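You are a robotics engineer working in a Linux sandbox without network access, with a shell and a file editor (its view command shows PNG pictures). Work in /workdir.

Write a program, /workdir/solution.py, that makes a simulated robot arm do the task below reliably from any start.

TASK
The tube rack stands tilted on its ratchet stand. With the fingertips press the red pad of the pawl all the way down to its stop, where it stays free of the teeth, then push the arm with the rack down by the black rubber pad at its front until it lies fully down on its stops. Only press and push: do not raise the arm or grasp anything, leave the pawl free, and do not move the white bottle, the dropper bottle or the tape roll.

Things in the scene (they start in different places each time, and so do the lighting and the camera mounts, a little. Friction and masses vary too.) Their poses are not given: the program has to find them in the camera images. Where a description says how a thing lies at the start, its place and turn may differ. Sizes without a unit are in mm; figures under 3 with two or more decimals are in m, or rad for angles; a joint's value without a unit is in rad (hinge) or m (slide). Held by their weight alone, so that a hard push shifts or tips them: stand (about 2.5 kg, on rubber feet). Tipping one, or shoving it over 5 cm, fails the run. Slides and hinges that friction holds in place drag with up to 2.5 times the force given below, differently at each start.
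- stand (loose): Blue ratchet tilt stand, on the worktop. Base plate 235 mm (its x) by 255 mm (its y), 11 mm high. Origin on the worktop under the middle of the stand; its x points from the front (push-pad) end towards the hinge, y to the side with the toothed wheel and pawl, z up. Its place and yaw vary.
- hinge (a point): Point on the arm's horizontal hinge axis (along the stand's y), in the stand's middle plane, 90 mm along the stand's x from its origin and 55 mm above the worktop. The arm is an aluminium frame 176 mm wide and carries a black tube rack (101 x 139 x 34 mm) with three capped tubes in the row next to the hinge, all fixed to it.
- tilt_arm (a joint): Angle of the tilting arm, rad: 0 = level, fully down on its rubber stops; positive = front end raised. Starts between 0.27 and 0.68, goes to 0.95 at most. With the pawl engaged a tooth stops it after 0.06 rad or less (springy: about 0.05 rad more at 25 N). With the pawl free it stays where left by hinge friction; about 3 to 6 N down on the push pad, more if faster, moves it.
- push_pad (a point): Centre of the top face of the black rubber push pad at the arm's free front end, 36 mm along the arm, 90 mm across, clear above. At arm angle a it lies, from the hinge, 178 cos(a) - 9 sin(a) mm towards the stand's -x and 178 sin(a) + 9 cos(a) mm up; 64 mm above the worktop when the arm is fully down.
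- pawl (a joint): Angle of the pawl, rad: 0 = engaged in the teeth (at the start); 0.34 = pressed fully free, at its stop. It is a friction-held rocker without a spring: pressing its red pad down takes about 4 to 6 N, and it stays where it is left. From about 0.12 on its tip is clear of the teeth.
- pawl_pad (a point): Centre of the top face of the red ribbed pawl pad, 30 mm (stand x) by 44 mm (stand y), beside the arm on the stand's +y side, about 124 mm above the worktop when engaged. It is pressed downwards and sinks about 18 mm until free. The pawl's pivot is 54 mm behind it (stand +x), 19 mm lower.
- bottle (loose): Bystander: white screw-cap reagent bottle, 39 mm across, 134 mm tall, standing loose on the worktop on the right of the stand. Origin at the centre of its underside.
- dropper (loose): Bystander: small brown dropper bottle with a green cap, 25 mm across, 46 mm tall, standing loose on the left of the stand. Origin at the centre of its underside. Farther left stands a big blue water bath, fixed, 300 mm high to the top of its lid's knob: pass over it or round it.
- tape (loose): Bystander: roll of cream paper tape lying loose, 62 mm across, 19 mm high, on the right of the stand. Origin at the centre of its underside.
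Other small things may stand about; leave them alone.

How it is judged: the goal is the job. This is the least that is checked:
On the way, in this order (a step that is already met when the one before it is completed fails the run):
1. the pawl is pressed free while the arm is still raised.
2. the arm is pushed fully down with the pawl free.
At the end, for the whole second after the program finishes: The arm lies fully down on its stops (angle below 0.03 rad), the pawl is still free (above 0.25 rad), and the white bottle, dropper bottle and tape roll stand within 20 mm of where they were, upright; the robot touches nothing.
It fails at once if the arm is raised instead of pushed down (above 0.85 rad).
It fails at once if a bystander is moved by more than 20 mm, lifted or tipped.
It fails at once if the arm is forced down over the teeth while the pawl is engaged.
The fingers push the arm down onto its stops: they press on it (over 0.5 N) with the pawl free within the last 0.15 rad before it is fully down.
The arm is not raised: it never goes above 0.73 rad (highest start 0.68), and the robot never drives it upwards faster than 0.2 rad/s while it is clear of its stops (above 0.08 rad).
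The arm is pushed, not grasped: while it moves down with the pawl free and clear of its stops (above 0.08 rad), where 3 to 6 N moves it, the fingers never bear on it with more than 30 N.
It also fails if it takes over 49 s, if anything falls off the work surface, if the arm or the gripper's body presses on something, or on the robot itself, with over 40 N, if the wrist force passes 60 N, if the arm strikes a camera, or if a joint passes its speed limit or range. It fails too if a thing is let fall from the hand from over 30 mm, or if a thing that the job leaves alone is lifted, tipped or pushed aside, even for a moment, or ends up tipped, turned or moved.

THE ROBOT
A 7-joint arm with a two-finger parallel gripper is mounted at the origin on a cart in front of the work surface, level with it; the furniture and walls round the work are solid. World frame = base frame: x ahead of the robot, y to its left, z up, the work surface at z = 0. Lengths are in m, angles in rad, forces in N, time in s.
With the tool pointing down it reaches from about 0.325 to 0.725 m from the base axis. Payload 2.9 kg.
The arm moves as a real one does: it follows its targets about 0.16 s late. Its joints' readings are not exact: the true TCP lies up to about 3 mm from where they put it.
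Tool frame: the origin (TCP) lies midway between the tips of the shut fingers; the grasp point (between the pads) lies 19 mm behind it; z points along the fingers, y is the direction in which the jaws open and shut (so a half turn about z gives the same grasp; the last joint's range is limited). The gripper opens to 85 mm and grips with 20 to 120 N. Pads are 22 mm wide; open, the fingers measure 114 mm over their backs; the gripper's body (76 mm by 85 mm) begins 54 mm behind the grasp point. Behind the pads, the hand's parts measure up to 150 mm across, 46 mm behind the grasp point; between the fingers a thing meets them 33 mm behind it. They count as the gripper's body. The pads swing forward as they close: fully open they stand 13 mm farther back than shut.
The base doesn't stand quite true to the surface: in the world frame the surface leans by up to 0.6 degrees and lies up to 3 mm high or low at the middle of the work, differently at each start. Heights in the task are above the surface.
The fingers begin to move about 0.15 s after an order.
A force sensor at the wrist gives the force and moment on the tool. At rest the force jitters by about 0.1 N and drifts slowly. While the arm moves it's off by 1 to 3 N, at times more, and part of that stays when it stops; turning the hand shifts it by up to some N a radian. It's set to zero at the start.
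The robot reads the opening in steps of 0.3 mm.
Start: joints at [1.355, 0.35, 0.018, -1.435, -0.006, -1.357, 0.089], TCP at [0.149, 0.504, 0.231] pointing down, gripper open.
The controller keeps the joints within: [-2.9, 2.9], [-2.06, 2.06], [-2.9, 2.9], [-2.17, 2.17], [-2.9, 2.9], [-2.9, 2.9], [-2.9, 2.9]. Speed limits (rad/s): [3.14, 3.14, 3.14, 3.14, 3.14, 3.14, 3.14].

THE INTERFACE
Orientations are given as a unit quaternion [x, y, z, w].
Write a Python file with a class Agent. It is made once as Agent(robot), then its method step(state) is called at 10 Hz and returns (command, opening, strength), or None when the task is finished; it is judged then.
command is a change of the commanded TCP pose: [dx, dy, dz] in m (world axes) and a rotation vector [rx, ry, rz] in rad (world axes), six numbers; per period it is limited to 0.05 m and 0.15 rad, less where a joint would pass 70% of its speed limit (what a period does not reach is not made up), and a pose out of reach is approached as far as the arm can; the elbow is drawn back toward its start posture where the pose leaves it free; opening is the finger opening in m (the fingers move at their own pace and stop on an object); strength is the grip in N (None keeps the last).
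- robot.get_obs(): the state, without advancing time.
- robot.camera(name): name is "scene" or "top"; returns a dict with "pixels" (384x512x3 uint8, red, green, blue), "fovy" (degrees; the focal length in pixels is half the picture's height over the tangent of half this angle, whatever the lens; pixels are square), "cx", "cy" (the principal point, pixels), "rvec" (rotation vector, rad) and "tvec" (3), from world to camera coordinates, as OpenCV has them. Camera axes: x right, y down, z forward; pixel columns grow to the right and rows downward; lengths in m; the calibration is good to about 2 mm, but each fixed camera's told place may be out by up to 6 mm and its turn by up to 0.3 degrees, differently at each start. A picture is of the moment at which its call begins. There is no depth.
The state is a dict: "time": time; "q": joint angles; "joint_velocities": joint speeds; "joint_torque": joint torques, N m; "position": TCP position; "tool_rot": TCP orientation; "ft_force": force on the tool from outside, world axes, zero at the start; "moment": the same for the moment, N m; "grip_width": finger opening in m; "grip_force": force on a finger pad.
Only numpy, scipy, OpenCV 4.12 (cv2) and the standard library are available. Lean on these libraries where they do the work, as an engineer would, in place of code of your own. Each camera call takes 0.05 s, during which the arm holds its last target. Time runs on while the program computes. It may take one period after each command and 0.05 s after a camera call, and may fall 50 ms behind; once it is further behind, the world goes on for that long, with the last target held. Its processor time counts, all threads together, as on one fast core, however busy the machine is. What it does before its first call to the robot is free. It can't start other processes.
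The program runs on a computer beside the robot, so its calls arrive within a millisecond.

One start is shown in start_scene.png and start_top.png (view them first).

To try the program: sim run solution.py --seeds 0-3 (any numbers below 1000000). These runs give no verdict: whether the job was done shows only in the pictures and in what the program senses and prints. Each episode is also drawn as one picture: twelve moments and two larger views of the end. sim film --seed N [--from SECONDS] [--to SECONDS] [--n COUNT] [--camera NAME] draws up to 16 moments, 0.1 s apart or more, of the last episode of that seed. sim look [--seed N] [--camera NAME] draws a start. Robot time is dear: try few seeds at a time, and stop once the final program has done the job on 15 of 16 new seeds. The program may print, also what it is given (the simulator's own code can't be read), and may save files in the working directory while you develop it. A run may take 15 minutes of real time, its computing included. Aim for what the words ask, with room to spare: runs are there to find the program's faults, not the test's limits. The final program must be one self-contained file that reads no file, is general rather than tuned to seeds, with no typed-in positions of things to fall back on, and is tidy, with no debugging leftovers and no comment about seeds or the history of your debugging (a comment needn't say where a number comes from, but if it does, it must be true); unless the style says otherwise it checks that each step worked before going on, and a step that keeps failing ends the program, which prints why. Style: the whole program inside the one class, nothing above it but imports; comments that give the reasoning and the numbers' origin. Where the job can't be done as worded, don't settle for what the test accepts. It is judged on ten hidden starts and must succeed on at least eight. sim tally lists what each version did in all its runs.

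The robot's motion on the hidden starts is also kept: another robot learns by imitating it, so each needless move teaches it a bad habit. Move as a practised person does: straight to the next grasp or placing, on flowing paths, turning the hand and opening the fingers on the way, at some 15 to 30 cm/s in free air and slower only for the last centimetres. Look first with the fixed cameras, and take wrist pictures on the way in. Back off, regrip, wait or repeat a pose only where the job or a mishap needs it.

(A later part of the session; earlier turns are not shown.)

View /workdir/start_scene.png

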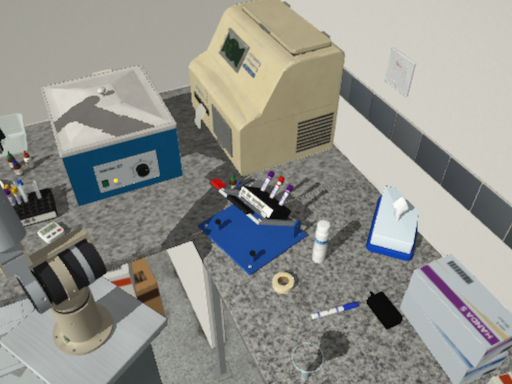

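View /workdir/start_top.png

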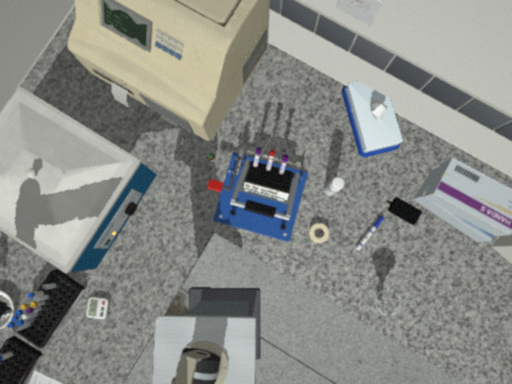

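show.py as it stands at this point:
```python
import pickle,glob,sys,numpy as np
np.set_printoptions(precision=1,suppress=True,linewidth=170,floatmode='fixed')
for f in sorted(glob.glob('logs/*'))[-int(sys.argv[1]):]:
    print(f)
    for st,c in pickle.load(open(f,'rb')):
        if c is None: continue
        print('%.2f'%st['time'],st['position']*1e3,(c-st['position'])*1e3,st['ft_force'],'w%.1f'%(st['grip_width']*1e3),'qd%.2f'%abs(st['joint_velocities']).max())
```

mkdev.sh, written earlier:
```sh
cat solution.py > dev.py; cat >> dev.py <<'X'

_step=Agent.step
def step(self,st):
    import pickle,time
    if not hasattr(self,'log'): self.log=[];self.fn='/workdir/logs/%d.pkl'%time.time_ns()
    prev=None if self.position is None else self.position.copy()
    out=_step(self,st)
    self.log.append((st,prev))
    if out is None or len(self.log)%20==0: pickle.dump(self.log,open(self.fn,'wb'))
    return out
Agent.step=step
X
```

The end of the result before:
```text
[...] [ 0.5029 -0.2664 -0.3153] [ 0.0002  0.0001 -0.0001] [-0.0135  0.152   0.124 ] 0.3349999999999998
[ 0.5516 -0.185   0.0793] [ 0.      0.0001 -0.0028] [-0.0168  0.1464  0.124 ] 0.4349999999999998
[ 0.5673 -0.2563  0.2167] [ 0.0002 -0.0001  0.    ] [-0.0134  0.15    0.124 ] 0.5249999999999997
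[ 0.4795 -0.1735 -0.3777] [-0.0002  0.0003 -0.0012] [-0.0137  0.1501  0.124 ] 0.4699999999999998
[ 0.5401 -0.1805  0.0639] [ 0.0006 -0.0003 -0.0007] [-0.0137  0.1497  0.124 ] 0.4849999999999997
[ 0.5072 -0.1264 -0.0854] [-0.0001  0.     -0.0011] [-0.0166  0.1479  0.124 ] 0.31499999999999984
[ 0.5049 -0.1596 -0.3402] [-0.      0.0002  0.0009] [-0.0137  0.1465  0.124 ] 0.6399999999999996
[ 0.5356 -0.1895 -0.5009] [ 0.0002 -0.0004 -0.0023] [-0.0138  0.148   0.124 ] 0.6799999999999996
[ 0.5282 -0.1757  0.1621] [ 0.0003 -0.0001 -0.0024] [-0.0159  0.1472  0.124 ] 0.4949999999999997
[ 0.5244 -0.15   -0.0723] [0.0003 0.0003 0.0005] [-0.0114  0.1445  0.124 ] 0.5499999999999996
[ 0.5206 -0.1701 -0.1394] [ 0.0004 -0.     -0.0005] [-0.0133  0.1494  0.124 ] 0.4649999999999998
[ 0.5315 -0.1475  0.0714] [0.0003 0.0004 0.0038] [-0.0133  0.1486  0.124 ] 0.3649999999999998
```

```bash
cd /workdir; sh mkdev.sh; sim run dev.py --seeds 0; sim run dev.py --seeds 5; python3 show.py 2
```

```text
seed 0: ran (12.1 s)
  peaks (forces smoothed over 0.04 s; joint_speed as a share of its limit): {'wrist_N': 36.01, 'joint_speed': 0.37}
  printed:
    [ 0.49579354 -0.07269608  0.40183737] [-0.01527638  0.14873811] 0.6399999999999996
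seed 0 drawn, picture: /workdir/pics/film_9_0.png
1 run
seed 5: ran (11.7 s)
  peaks (forces smoothed over 0.04 s; joint_speed as a share of its limit): {'wrist_N': 29.28, 'joint_speed': 0.23}
  printed:
    [ 0.60409139 -0.11535514 -0.13204203] [-0.01560547  0.1475218 ] 0.28499999999999986
seed 5 drawn, picture: /workdir/pics/film_10_5.png
1 run
logs/1799218149704723083.pkl
0.20 [147.4 501.9 228.8] [ 0.8 -1.4  2.6] [-0.3  0.2 -0.2] w85.5 qd0.04
0.30 [147.3 500.5 230.6] [ 3.6 -4.4  9.3] [-0.4 -0.2 -0.6] w79.9 qd0.10
0.40 [148.2 498.3 238.0] [ 7.0 -9.3 16.2] [-0.6  0.3 -0.2] w66.2 qd0.19
0.50 [150.1 493.8 250.7] [ 11.3 -15.0  23.5] [-1.4  0.7 -0.4] w51.7 qd0.30
0.60 [157.2 485.2 268.1] [ 12.2 -19.4  30.3] [-0.6  0.1 -0.6] w36.2 qd0.40
0.70 [164.6 474.1 289.2] [ 14.5 -24.1  30.1] [-1.1  0.4 -0.1] w20.2 qd0.44
0.80 [173.7 460.2 309.6] [ 16.7 -28.6  20.8] [-0.7  0.6 -0.0] w4.8 qd0.53
0.90 [184.8 443.8 325.7] [ 20.5 -36.4   8.7] [-1.1  0.0  0.1] w0.0 qd0.65
1.00 [198.7 423.9 335.9] [ 21.8 -41.4  -1.0] [-0.1  0.6 -0.1] w0.0 qd0.76
1.10 [213.1 399.4 339.7] [ 22.6 -41.8  -4.7] [-0.1  0.3 -0.1] w0.0 qd0.83
1.20 [227.8 373.5 341.1] [ 23.2 -40.8  -6.1] [ 0.3  0.4 -0.3] w0.0 qd0.89
1.30 [243.1 348.9 341.6] [ 23.1 -41.1  -6.6] [-1.3  0.0 -0.2] w0.0 qd0.92
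1.40 [258.4 324.1 341.8] [ 23.0 -41.2  -6.8] [-0.2  1.4 -0.5] w0.0 qd0.96
1.50 [273.7 299.2 341.8] [ 23.0 -41.3  -6.8] [ 0.0  1.1 -0.1] w0.0 qd1.00
1.60 [289.1 274.4 341.8] [ 22.8 -41.4  -6.8] [-0.2  1.0  0.1] w0.0 qd1.04
1.70 [304.4 249.6 341.8] [ 22.8 -41.5  -6.8] [-0.4  0.2 -0.2] w0.0 qd1.07
1.80 [319.8 224.7 341.8] [ 22.6 -41.5  -6.8] [-0.9  0.5 -0.4] w0.0 qd1.11
1.90 [335.8 199.1 342.0] [ 21.8 -40.8  -7.0] [ 0.1 -0.1 -0.1] w0.0 qd1.13
2.00 [350.9 173.1 341.7] [ 22.0 -39.6  -6.7] [-0.2  0.1 -0.1] w0.0 qd1.16
2.10 [364.3 146.5 340.4] [ 23.8 -37.9  -5.7] [-0.7  0.2  0.1] w0.0 qd1.18
2.20 [379.3 119.7 340.0] [ 22.7 -33.8  -7.2] [-1.2 -0.3 -0.0] w0.0 qd1.15
2.30 [393.5  94.1 338.3] [ 18.2 -24.0 -12.2] [-0.2  0.9  0.7] w0.0 qd1.02
2.40 [404.3  75.4 333.4] [ 12.8 -14.2 -20.7] [-0.6 -0.3 -1.3] w0.0 qd0.80
2.50 [414.0  63.4 325.9] [  5.4  -5.9 -35.3] [-0.3 -0.6  0.6] w0.0 qd0.57
2.60 [418.7  56.3 308.3] [  1.1   0.4 -46.1] [-0.4 -0.7  0.4] w0.0 qd0.58
2.70 [421.2  52.0 284.3] [ -1.3   4.7 -51.4] [-0.4  0.1 -0.5] w0.0 qd0.69
2.80 [422.4  51.6 257.0] [ -2.5   5.0 -53.2] [ 0.3 -0.4 -0.8] w0.0 qd0.74
2.90 [423.1  55.0 228.5] [ -3.2   1.6 -50.9] [ 0.5 -0.5  0.0] w0.0 qd0.74
3.00 [422.7  58.7 202.0] [ -2.9  -2.0 -43.9] [-1.0  0.3 -0.2] w0.0 qd0.65
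3.10 [422.8  57.6 180.1] [ -2.9  -0.9 -34.8] [ 0.1  0.6 -0.3] w0.0 qd0.51
3.20 [422.6  57.5 164.0] [ -2.8  -0.8 -25.0] [-0.7 -0.2 -0.7] w0.0 qd0.35
3.30 [422.7  57.7 153.5] [ -2.9  -1.0 -17.5] [-0.3 -0.2 -0.5] w0.0 qd0.24
3.40 [422.2  58.1 145.8] [ -2.3  -1.5 -12.8] [-0.7 -0.1 -0.0] w0.0 qd0.15
3.50 [421.8  58.2 140.3] [ -1.9  -1.6 -10.3] [-0.4  0.4 -0.3] w0.0 qd0.11
3.60 [421.5  58.2 135.9] [-1.6 -1.6 -8.9] [-0.7  0.2 -0.6] w0.0 qd0.10
3.70 [421.3  58.2 132.2] [-1.4 -1.5 -8.2] [-0.5 -0.0 -0.1] w0.0 qd0.09
3.80 [421.2  58.2 128.7] [-1.3 -1.5 -7.7] [-0.3 -0.1  0.0] w0.0 qd0.09
3.90 [420.3  58.9 125.7] [-0.4 -2.2 -7.7] [-5.0  0.6  7.9] w0.0 qd0.06
4.00 [419.6  58.5 122.8] [ 0.3 -1.9 -7.5] [-7.1  0.4  8.7] w0.0 qd0.07
4.10 [419.1  58.3 119.8] [ 0.8 -1.6 -6.4] [-7.3 -0.3  8.5] w0.0 qd0.06
4.20 [418.7  58.1 117.4] [ 1.2 -1.4 -5.5] [-7.6 -0.5  8.4] w0.0 qd0.05
4.30 [418.5  58.0 115.5] [ 1.4 -1.3 -5.1] [-7.7 -0.7  7.9] w0.0 qd0.04
4.40 [418.3  57.9 113.8] [ 1.6 -1.2 -4.9] [-8.4 -0.8  7.6] w0.0 qd0.04
4.50 [418.3  57.7 112.2] [ 1.6 -1.1 -4.8] [-7.9 -1.1  7.5] w0.0 qd0.04
4.60 [418.3  57.7 110.6] [ 1.6 -1.0 -4.7] [-7.8 -1.1  7.4] w0.0 qd0.04
4.70 [418.3  57.6 109.1] [ 1.5 -0.9 -4.7] [-7.7 -1.4  7.3] w0.0 qd0.06
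4.80 [418.4  57.7 107.7] [ 1.5 -1.1 -4.8] [-8.5 -1.0  7.7] w0.0 qd0.04
4.90 [418.5  57.7 106.3] [ 1.4 -1.1 -4.8] [-8.1 -1.1  8.3] w-0.0 qd0.04
5.00 [418.5  57.8 105.2] [ 1.4 -1.1 -5.3] [-11.0  -1.0  15.7] w-0.0 qd0.02
5.10 [418.6  57.8 104.7] [ 1.3 -1.2 -6.3] [-15.4  -0.9  26.5] w-0.0 qd0.02
5.20 [418.7  57.8 104.5] [ 1.2 -1.2 -2.9] [-17.5  -0.7  31.4] w-0.0 qd0.01
5.30 [418.6  57.8 104.6] [ 1.3 -1.2  6.7] [-14.4  -0.8  29.7] w-0.0 qd0.05
5.40 [417.7  57.4 107.0] [ 2.1 -0.7 20.3] [-0.8  0.5 -2.0] w-0.0 qd0.32
5.50 [417.5  56.6 118.4] [ 2.4  0.0 31.5] [-0.9 -0.4 -0.8] w0.0 qd0.54
5.60 [418.1  56.8 136.8] [ 1.8 -0.2 38.2] [-0.6  0.3 -0.1] w0.0 qd0.70
5.70 [418.9  57.2 158.6] [ 1.2 -1.1 35.3] [-0.2 -0.4  0.5] w0.0 qd0.73
5.80 [419.3  58.6 178.4] [ 2.2 -6.4 27.1] [ 0.0 -0.1  0.6] w0.0 qd0.63
5.90 [420.6  56.1 193.1] [  4.9 -14.6  16.8] [-0.4 -0.5  0.9] w0.0 qd0.48
6.00 [423.7  48.4 203.5] [  8.2 -24.5   6.8] [0.3 1.2 1.2] w0.0 qd0.34
6.10 [429.1  34.3 207.8] [ 11.6 -34.1   2.6] [-0.4  1.2  0.5] w0.0 qd0.45
6.20 [437.0  14.9 209.4] [ 13.6 -41.7   1.0] [-0.5  0.7  0.4] w0.0 qd0.58
6.30 [446.0  -8.7 209.8] [ 13.3 -41.7   0.5] [-1.2 -0.7  0.1] w0.0 qd0.60
6.40 [454.7 -32.5 209.8] [ 11.2 -35.5  -0.0] [-0.4  0.0 -0.5] w0.0 qd0.55
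6.50 [461.7 -54.7 209.1] [  8.0 -24.0  -3.7] [-1.2 -0.3 -0.2] w0.0 qd0.49
6.60 [465.6 -73.7 206.1] [  5.6  -8.8 -11.7] [-1.1 -2.1  0.4] w0.0 qd0.30
6.70 [468.6 -78.8 199.2] [  2.8  -4.3 -13.9] [ 0.3  0.3 -0.2] w0.0 qd0.17
6.80 [472.9 -81.7 194.1] [ -5.5  -3.1 -12.9] [ 0.0 -0.3  0.1] w0.0 qd0.16
6.90 [470.9 -82.4 187.8] [ -7.4  -4.0 -10.9] [-0.6  0.0  1.2] w0.0 qd0.17
7.00 [467.3 -83.0 180.9] [-7.4 -4.9 -8.5] [-0.4  0.2  0.1] w0.0 qd0.18
7.10 [463.3 -84.0 175.1] [-7.0 -5.4 -7.2] [-0.3  0.4  0.2] w0.0 qd0.18
7.20 [459.7 -85.7 171.2] [-6.9 -5.3 -8.0] [-0.6  0.4  1.1] w-0.0 qd0.17
7.30 [457.1 -85.8 168.5] [ -7.5  -6.5 -10.2] [-0.4 -0.9  6.6] w-0.0 qd0.17
7.40 [453.1 -86.3 164.1] [ -6.6  -7.3 -10.7] [-0.3  0.2  6.7] w-0.0 qd0.17
7.50 [449.8 -87.8 159.2] [ -6.3  -7.1 -10.9] [-0.4  0.4  6.3] w-0.0 qd0.16
7.60 [446.6 -89.2 154.2] [ -6.0  -6.9 -11.1] [-0.5  0.3  5.7] w-0.0 qd0.16
7.70 [443.7 -90.6 149.1] [ -5.6  -6.7 -11.2] [-0.8  0.2  5.6] w-0.0 qd0.15
7.80 [440.8 -91.9 143.8] [ -5.3  -6.4 -11.3] [-0.7  0.2  5.8] w0.0 qd0.15
7.90 [438.3 -93.0 138.7] [ -5.0  -6.3 -11.6] [-0.9  0.2  5.9] w0.0 qd0.15
8.00 [435.9 -94.1 133.7] [ -4.9  -6.1 -12.2] [-1.2 -0.4  5.4] w0.0 qd0.16
8.10 [433.9 -95.0 129.0] [ -4.8  -6.0 -13.0] [-0.6 -0.0  5.4] w0.0 qd0.16
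8.20 [432.1 -95.9 124.4] [ -4.8  -5.9 -14.1] [-1.1 -0.1  5.1] w0.0 qd0.16
8.30 [430.3 -96.7 119.4] [ -4.6  -5.8 -14.8] [-0.9 -0.5  5.3] w0.0 qd0.16
8.40 [428.5 -97.6 113.7] [ -4.3  -5.6 -14.9] [-1.5 -0.4  5.5] w0.0 qd0.16
8.50 [426.8 -98.4 107.9] [ -3.8  -5.3 -15.0] [-1.4 -0.1  5.1] w0.0 qd0.16
8.60 [425.3 -99.1 102.1] [ -3.5  -5.0 -15.0] [-1.6 -0.5  4.7] w0.0 qd0.16
8.70 [424.1 -99.8  96.1] [ -3.1  -4.7 -14.9] [-2.3 -0.1  5.4] w0.0 qd0.16
8.80 [ 422.9 -100.4   89.8] [ -2.4  -4.4 -12.8] [-2.2  0.8  4.7] w0.0 qd0.15
8.90 [ 422.1 -101.0   84.1] [ -2.0  -3.9 -10.1] [-2.3  2.0  4.2] w0.0 qd0.13
9.00 [ 421.9 -101.5   79.7] [-2.0 -3.4 -7.8] [-1.7  2.6  4.4] w-0.0 qd0.09
9.10 [ 421.6 -101.8   76.6] [-1.8 -3.2 -6.2] [-1.5  3.2  3.7] w-0.0 qd0.07
9.20 [ 421.3 -102.5   74.4] [-1.6 -2.5 -5.5] [-1.2  2.8  3.8] w-0.0 qd0.04
9.30 [ 421.1 -102.7   72.6] [-1.5 -2.4 -5.2] [-1.1  3.5  3.9] w-0.0 qd0.04
9.40 [ 421.0 -102.9   71.0] [-1.4 -2.2 -5.1] [-1.1  3.6  3.9] w-0.0 qd0.04
9.50 [ 420.9 -102.9   69.4] [-1.5 -2.2 -5.0] [-1.1  3.5  3.7] w-0.0 qd0.04
9.60 [ 420.8 -103.0   67.9] [-1.5 -2.2 -5.0] [-0.7  3.0  4.2] w-0.0 qd0.04
9.70 [ 420.7 -103.1   66.4] [-1.4 -2.2 -5.0] [-0.9  2.8  3.9] w-0.0 qd0.09
9.80 [ 420.7 -103.1   64.9] [-1.4 -2.1 -5.0] [-0.8  3.0  4.0] w0.0 qd0.13
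9.90 [ 420.7 -103.2   64.4] [-1.5 -2.0 -6.0] [-3.8  4.8 17.5] w0.0 qd0.02
10.00 [ 420.8 -103.2   64.2] [-1.6 -2.0 -7.3] [-6.5  6.1 28.6] w0.0 qd0.02
10.10 [ 420.8 -103.3   64.1] [-1.6 -2.0 -3.9] [-8.2  6.9 34.0] w0.0 qd0.01
10.20 [ 420.8 -103.3   64.1] [-1.6 -2.0  5.6] [-7.5  6.7 29.1] w0.0 qd0.02
10.30 [ 419.4 -103.8   65.7] [-0.2 -1.4 18.4] [ 0.5 -0.1 -0.5] w0.0 qd0.22
10.40 [ 416.0 -104.9   75.0] [ 3.2 -0.3 18.7] [-0.9  0.4 -0.2] w0.0 qd0.28
10.50 [ 417.9 -105.6   86.7] [ 1.3  0.4 10.2] [-0.2 -0.2  0.9] w0.0 qd0.21
10.60 [ 419.0 -105.2   94.1] [ 0.3 -0.1  2.8] [-0.0 -0.2  0.5] w0.0 qd0.11
10.70 [ 419.5 -104.2   97.2] [-0.3 -1.1 -0.3] [ 0.1 -0.1  0.5] w0.0 qd0.04
10.80 [ 420.0 -103.0   98.5] [-0.8 -2.2 -1.6] [-0.6 -0.2  0.1] w0.0 qd0.02
logs/1799218220526005522.pkl
0.20 [147.4 502.0 228.7] [ 1.4 -1.5  2.5] [ 0.0 -0.1  0.1] w85.5 qd0.01
0.30 [147.4 500.7 230.5] [ 5.6 -4.5  8.8] [-0.3 -0.1 -0.7] w79.9 qd0.10
0.40 [148.4 498.8 237.6] [11.5 -9.7 15.3] [-0.1  0.1 -0.2] w66.2 qd0.19
0.50 [154.6 493.7 249.6] [ 15.0 -14.6  22.1] [-0.4  0.6 -1.1] w51.7 qd0.30
0.60 [164.7 485.2 266.1] [ 17.2 -18.7  28.6] [-0.3  0.3 -0.7] w36.2 qd0.40
0.70 [175.9 474.6 286.2] [ 20.0 -22.4  29.9] [ 0.2 -0.1  0.1] w20.2 qd0.45
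0.80 [189.2 461.6 306.6] [ 22.8 -26.0  22.6] [ 0.1  1.1 -0.1] w4.8 qd0.40
0.90 [204.6 446.2 322.3] [ 27.3 -31.0  11.8] [0.0 0.4 0.2] w0.0 qd0.50
1.00 [223.0 428.6 332.7] [ 29.5 -34.5   2.3] [-1.1  0.6  1.0] w0.0 qd0.58
1.10 [243.4 409.9 338.9] [ 29.5 -36.8  -3.9] [-0.6 -0.0  1.7] w0.0 qd0.63
1.20 [263.2 388.1 340.5] [ 30.2 -36.0  -5.5] [-0.7  0.7  0.5] w0.0 qd0.66
1.30 [283.5 366.9 341.1] [ 30.5 -35.8  -6.1] [-0.1  1.0  0.2] w0.0 qd0.68
1.40 [304.0 345.9 341.3] [ 30.5 -35.9  -6.3] [ 0.5 -1.0 -0.1] w0.0 qd0.70
1.50 [324.5 325.0 341.3] [ 30.5 -36.0  -6.3] [-0.6 -0.5  0.0] w0.0 qd0.70
1.60 [344.8 303.7 341.3] [ 30.7 -35.8  -6.3] [ 0.5  0.8 -0.9] w0.0 qd0.71
1.70 [364.7 282.0 342.0] [ 31.4 -35.1  -7.0] [-0.4  0.4 -0.2] w0.0 qd0.72
1.80 [383.9 259.0 341.4] [ 32.7 -33.2  -6.4] [-0.1 -0.9 -0.7] w0.0 qd0.73
1.90 [404.5 237.2 341.5] [ 32.5 -32.5  -6.5] [ 0.2 -0.1  0.0] w0.0 qd0.72
2.00 [425.0 216.1 341.7] [ 32.6 -32.4  -6.7] [ 0.3 -0.1  0.7] w0.0 qd0.72
2.10 [445.3 195.4 341.8] [ 32.8 -32.7  -6.8] [ 0.7 -0.5  0.7] w0.0 qd0.71
2.20 [465.6 174.6 341.8] [ 33.1 -33.0  -6.8] [-0.3  0.5 -0.2] w0.0 qd0.69
2.30 [485.9 153.9 341.9] [ 33.3 -33.3  -6.9] [-0.0 -0.6  0.1] w0.0 qd0.66
2.40 [506.3 132.7 342.1] [ 33.4 -33.2  -7.1] [-0.7 -1.0  0.1] w0.0 qd0.63
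2.50 [527.3 110.3 342.6] [ 32.9 -31.8  -7.8] [-0.1 -0.6  0.6] w0.0 qd0.63
2.60 [548.4  89.7 342.6] [ 30.6 -30.6  -9.5] [ 0.7 -0.1  0.8] w0.0 qd0.61
2.70 [567.3  69.7 341.1] [ 25.3 -24.4 -14.4] [0.9 0.1 0.7] w0.0 qd0.55
2.80 [581.4  50.3 335.9] [ 18.7 -12.7 -22.2] [ 0.6 -0.1  0.5] w0.0 qd0.48
2.90 [593.1  37.1 326.8] [ 10.2  -2.9 -35.0] [ 1.3 -0.4  0.6] w0.0 qd0.41
3.00 [601.0  33.2 311.0] [  3.0   0.3 -47.7] [ 0.7 -1.2  1.1] w0.0 qd0.53
3.10 [604.4  30.0 286.9] [ -0.3   3.4 -53.1] [-0.2 -0.4  0.8] w0.0 qd0.65
3.20 [606.0  29.6 259.5] [ -2.0   3.9 -55.0] [ 1.0 -0.8  1.3] w0.0 qd0.69
3.30 [606.8  29.7 231.0] [ -2.7   3.8 -52.9] [-0.1 -0.2  1.7] w0.0 qd0.67
3.40 [607.0  30.5 204.1] [ -2.9   2.9 -45.8] [-0.3 -0.4 -0.7] w0.0 qd0.58
3.50 [606.9  32.0 181.8] [ -2.8   1.5 -36.5] [-0.4 -0.6 -1.1] w0.0 qd0.45
3.60 [606.6  34.1 165.4] [ -2.6  -0.6 -26.4] [-0.5  0.3 -0.8] w0.0 qd0.30
3.70 [606.7  35.3 154.2] [ -2.6  -1.9 -18.2] [ 0.4  0.3 -0.4] w0.0 qd0.20
3.80 [606.1  35.4 146.0] [ -2.0  -1.9 -13.0] [ 0.2 -0.6 -0.4] w0.0 qd0.13
3.90 [605.7  35.8 140.3] [ -1.6  -2.3 -10.3] [ 0.1  0.2 -0.6] w0.0 qd0.10
4.00 [605.4  35.9 135.8] [-1.4 -2.4 -8.8] [ 0.4 -0.0 -0.1] w0.0 qd0.08
4.10 [605.4  35.4 132.1] [-1.3 -1.9 -8.1] [-0.1 -0.2  0.2] w0.0 qd0.07
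4.20 [605.3  35.2 128.7] [-1.2 -1.8 -7.7] [-0.1 -0.3  0.1] w0.0 qd0.07
4.30 [605.3  35.2 125.7] [-1.2 -1.7 -7.7] [-1.8  0.4  5.0] w0.0 qd0.04
4.40 [604.9  35.3 123.6] [-0.8 -1.9 -8.3] [-4.1  0.7  8.5] w0.0 qd0.05
4.50 [604.6  35.4 120.2] [-0.5 -1.9 -6.8] [-3.4  0.8  4.5] w0.0 qd0.05
4.60 [604.7  35.3 117.7] [-0.6 -1.8 -5.8] [-3.7  0.4  4.3] w0.0 qd0.06
4.70 [604.8  35.3 115.7] [-0.7 -1.8 -5.3] [-3.6  0.4  4.4] w0.0 qd0.04
4.80 [604.8  35.3 113.9] [-0.7 -1.8 -5.0] [-4.0  0.6  3.8] w0.0 qd0.04
4.90 [604.9  35.3 112.4] [-0.8 -1.8 -5.0] [-4.1  0.9  3.9] w0.0 qd0.03
5.00 [604.9  35.2 110.8] [-0.9 -1.8 -4.9] [-4.1  0.8  3.9] w0.0 qd0.04
5.10 [604.9  35.2 109.3] [-0.9 -1.8 -4.9] [-4.0  1.4  3.9] w0.0 qd0.03
5.20 [605.1  35.2 107.8] [-1.0 -1.7 -4.9] [-4.0  1.0  4.0] w0.0 qd0.03
5.30 [605.1  35.2 106.4] [-1.0 -1.7 -4.9] [-3.9  0.8  3.5] w0.0 qd0.03
5.40 [605.2  35.2 104.9] [-1.1 -1.7 -5.0] [-3.6  0.9  3.3] w0.0 qd0.05
5.50 [605.3  35.1 103.5] [-1.3 -1.7 -5.1] [-3.7  0.8  3.8] w-0.0 qd0.03
5.60 [605.5  35.1 102.7] [-1.4 -1.7 -5.8] [-5.6  1.0  8.8] w-0.0 qd0.02
5.70 [605.5  35.2 102.3] [-1.4 -1.7 -6.9] [-8.5  1.4 15.3] w-0.0 qd0.02
5.80 [605.6  35.2 102.1] [-1.6 -1.8 -8.2] [-11.3   1.7  21.1] w-0.0 qd0.02
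5.90 [605.7  35.2 101.9] [-1.6 -1.8 -4.6] [-13.3   1.8  24.7] w-0.0 qd0.03
6.00 [605.6  35.2 101.9] [-1.5 -1.8  5.4] [-10.6   1.9  24.0] w-0.0 qd0.08
6.10 [604.6  35.0 103.3] [-0.6 -1.5 20.8] [ 0.8  0.1 -0.6] w-0.0 qd0.36
6.20 [602.7  34.1 111.6] [ 1.2 -1.1 31.7] [-0.4 -0.5 -0.9] w0.0 qd0.51
6.30 [603.3  33.6 127.2] [-1.2 -4.4 28.0] [-0.6  0.2 -0.2] w0.0 qd0.54
6.40 [602.4  30.6 140.7] [ -5.2 -12.1  18.8] [0.2 0.6 0.0] w0.0 qd0.45
6.50 [599.0  21.8 148.8] [ -9.8 -21.0  11.2] [ 1.3  0.2 -0.0] w0.0 qd0.32
6.60 [592.5   7.1 153.1] [-14.0 -30.1   6.9] [-0.2  0.9 -0.8] w0.0 qd0.34
6.70 [587.0 -12.1 157.7] [-20.6 -37.6   2.3] [0.6 0.8 1.7] w0.0 qd0.44
6.80 [577.1 -34.7 158.7] [-21.6 -38.9   1.3] [-0.1 -0.4 -0.3] w0.0 qd0.47
6.90 [566.3 -59.3 159.0] [-18.9 -32.1   0.6] [ 0.2 -0.1 -1.2] w0.0 qd0.43
7.00 [556.9 -82.1 158.5] [-14.4 -20.3  -3.1] [ 0.7 -0.1  0.1] w0.0 qd0.38
7.10 [ 547.6 -100.0  155.8] [ -7.0  -6.4 -11.6] [-1.2 -1.5  0.5] w0.0 qd0.22
7.20 [ 544.2 -103.4  149.4] [ -3.8  -3.5 -14.4] [-0.1  1.3 -0.3] w0.0 qd0.21
7.30 [ 543.1 -102.6  143.7] [ -5.3  -4.0 -14.1] [ 0.1 -0.4 -0.0] w0.0 qd0.18
7.40 [ 541.4 -101.3  138.1] [ -6.0  -4.9 -14.0] [ 0.4 -1.1  0.1] w0.0 qd0.17
7.50 [ 539.1 -101.7  132.2] [ -5.9  -4.2 -13.7] [ 0.9 -0.4  0.2] w0.0 qd0.16
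7.60 [ 536.3 -102.8  125.8] [ -5.1  -2.9 -12.9] [ 0.1 -0.3 -0.3] w0.0 qd0.16
7.70 [ 533.8 -103.7  119.5] [ -4.4  -1.7 -12.3] [ 0.1 -0.6 -0.1] w0.0 qd0.15
7.80 [ 531.7 -104.4  113.6] [ -4.0  -0.8 -12.2] [0.2 1.2 4.3] w-0.0 qd0.15
7.90 [ 530.0 -104.1  108.3] [ -3.8  -0.9 -12.7] [-0.6  1.1  5.2] w0.0 qd0.15
8.00 [ 528.2 -103.9  102.2] [ -3.2  -1.0 -12.5] [-0.8  1.2  4.6] w0.0 qd0.15
8.10 [ 526.6 -103.6   96.3] [ -2.7  -1.1 -12.4] [-1.6  1.3  5.1] w0.0 qd0.15
8.20 [ 525.3 -103.4   90.3] [ -2.1  -1.2 -11.5] [-2.2  1.2  4.8] w0.0 qd0.14
8.30 [ 524.3 -103.2   84.8] [-1.5 -1.4 -9.5] [-2.3  1.2  4.9] w0.0 qd0.12
8.40 [ 523.5 -103.0   80.4] [-1.1 -1.5 -7.6] [-2.7  0.9  4.1] w0.0 qd0.09
8.50 [ 523.1 -102.9   77.2] [-0.8 -1.6 -6.1] [-3.3  0.8  4.5] w0.0 qd0.06
8.60 [ 523.2 -102.9   74.9] [-1.0 -1.6 -5.3] [-3.1  0.7  4.6] w0.0 qd0.05
8.70 [ 523.0 -102.8   73.1] [-0.9 -1.6 -5.0] [-3.0 -0.4  4.3] w0.0 qd0.04
8.80 [ 523.1 -102.8   71.6] [-1.1 -1.7 -5.0] [-3.1  0.3  4.3] w0.0 qd0.03
8.90 [ 523.0 -102.7   70.1] [-1.1 -1.7 -4.9] [-3.4  0.0  4.4] w0.0 qd0.03
9.00 [ 523.1 -102.8   68.6] [-1.3 -1.7 -5.0] [-3.3 -0.1  4.2] w0.0 qd0.03
9.10 [ 522.9 -102.7   67.1] [-1.2 -1.7 -5.0] [-3.7  0.1  4.3] w0.0 qd0.03
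9.20 [ 523.1 -102.8   65.7] [-1.4 -1.7 -5.0] [-2.9  0.1  4.5] w0.0 qd0.03
9.30 [ 523.0 -102.7   64.2] [-1.3 -1.7 -5.0] [-2.9  0.1  4.5] w0.0 qd0.03
9.40 [ 523.0 -102.7   62.7] [-1.4 -1.7 -5.1] [-2.7  0.3  4.2] w0.0 qd0.07
9.50 [ 523.0 -102.7   61.9] [-1.4 -1.7 -5.8] [-4.6  0.6 11.4] w0.0 qd0.02
9.60 [ 523.0 -102.7   61.7] [-1.4 -1.7 -7.0] [-6.9  1.6 19.9] w0.0 qd0.01
9.70 [ 523.1 -102.7   61.6] [-1.5 -1.7 -3.8] [-8.2  2.3 23.5] w-0.0 qd0.01
9.80 [ 523.0 -102.8   61.6] [-1.5 -1.6  5.8] [-8.6  2.4 24.0] w-0.0 qd0.01
9.90 [ 522.6 -102.5   62.4] [-1.0 -1.9 19.4] [ 1.3 -0.0 -0.9] w0.0 qd0.23
10.00 [ 519.7 -101.6   71.3] [ 1.9 -2.8 20.1] [-0.6 -0.1 -0.2] w0.0 qd0.27
10.10 [ 521.5 -102.2   83.7] [ 0.1 -2.2 11.0] [0.1 0.1 0.9] w0.0 qd0.19
10.20 [ 522.3 -102.4   91.4] [-0.7 -2.0  3.2] [0.2 0.1 0.4] w0.0 qd0.10
10.30 [ 522.4 -102.5   94.7] [-0.8 -1.9 -0.1] [ 0.2 -0.2 -0.3] w0.0 qd0.04
10.40 [ 522.4 -102.7   96.1] [-0.8 -1.7 -1.4] [ 0.1 -0.2 -0.0] w0.0 qd0.02
```

View /workdir/pics/film_9_0.png

View /workdir/pics/film_10_5.png

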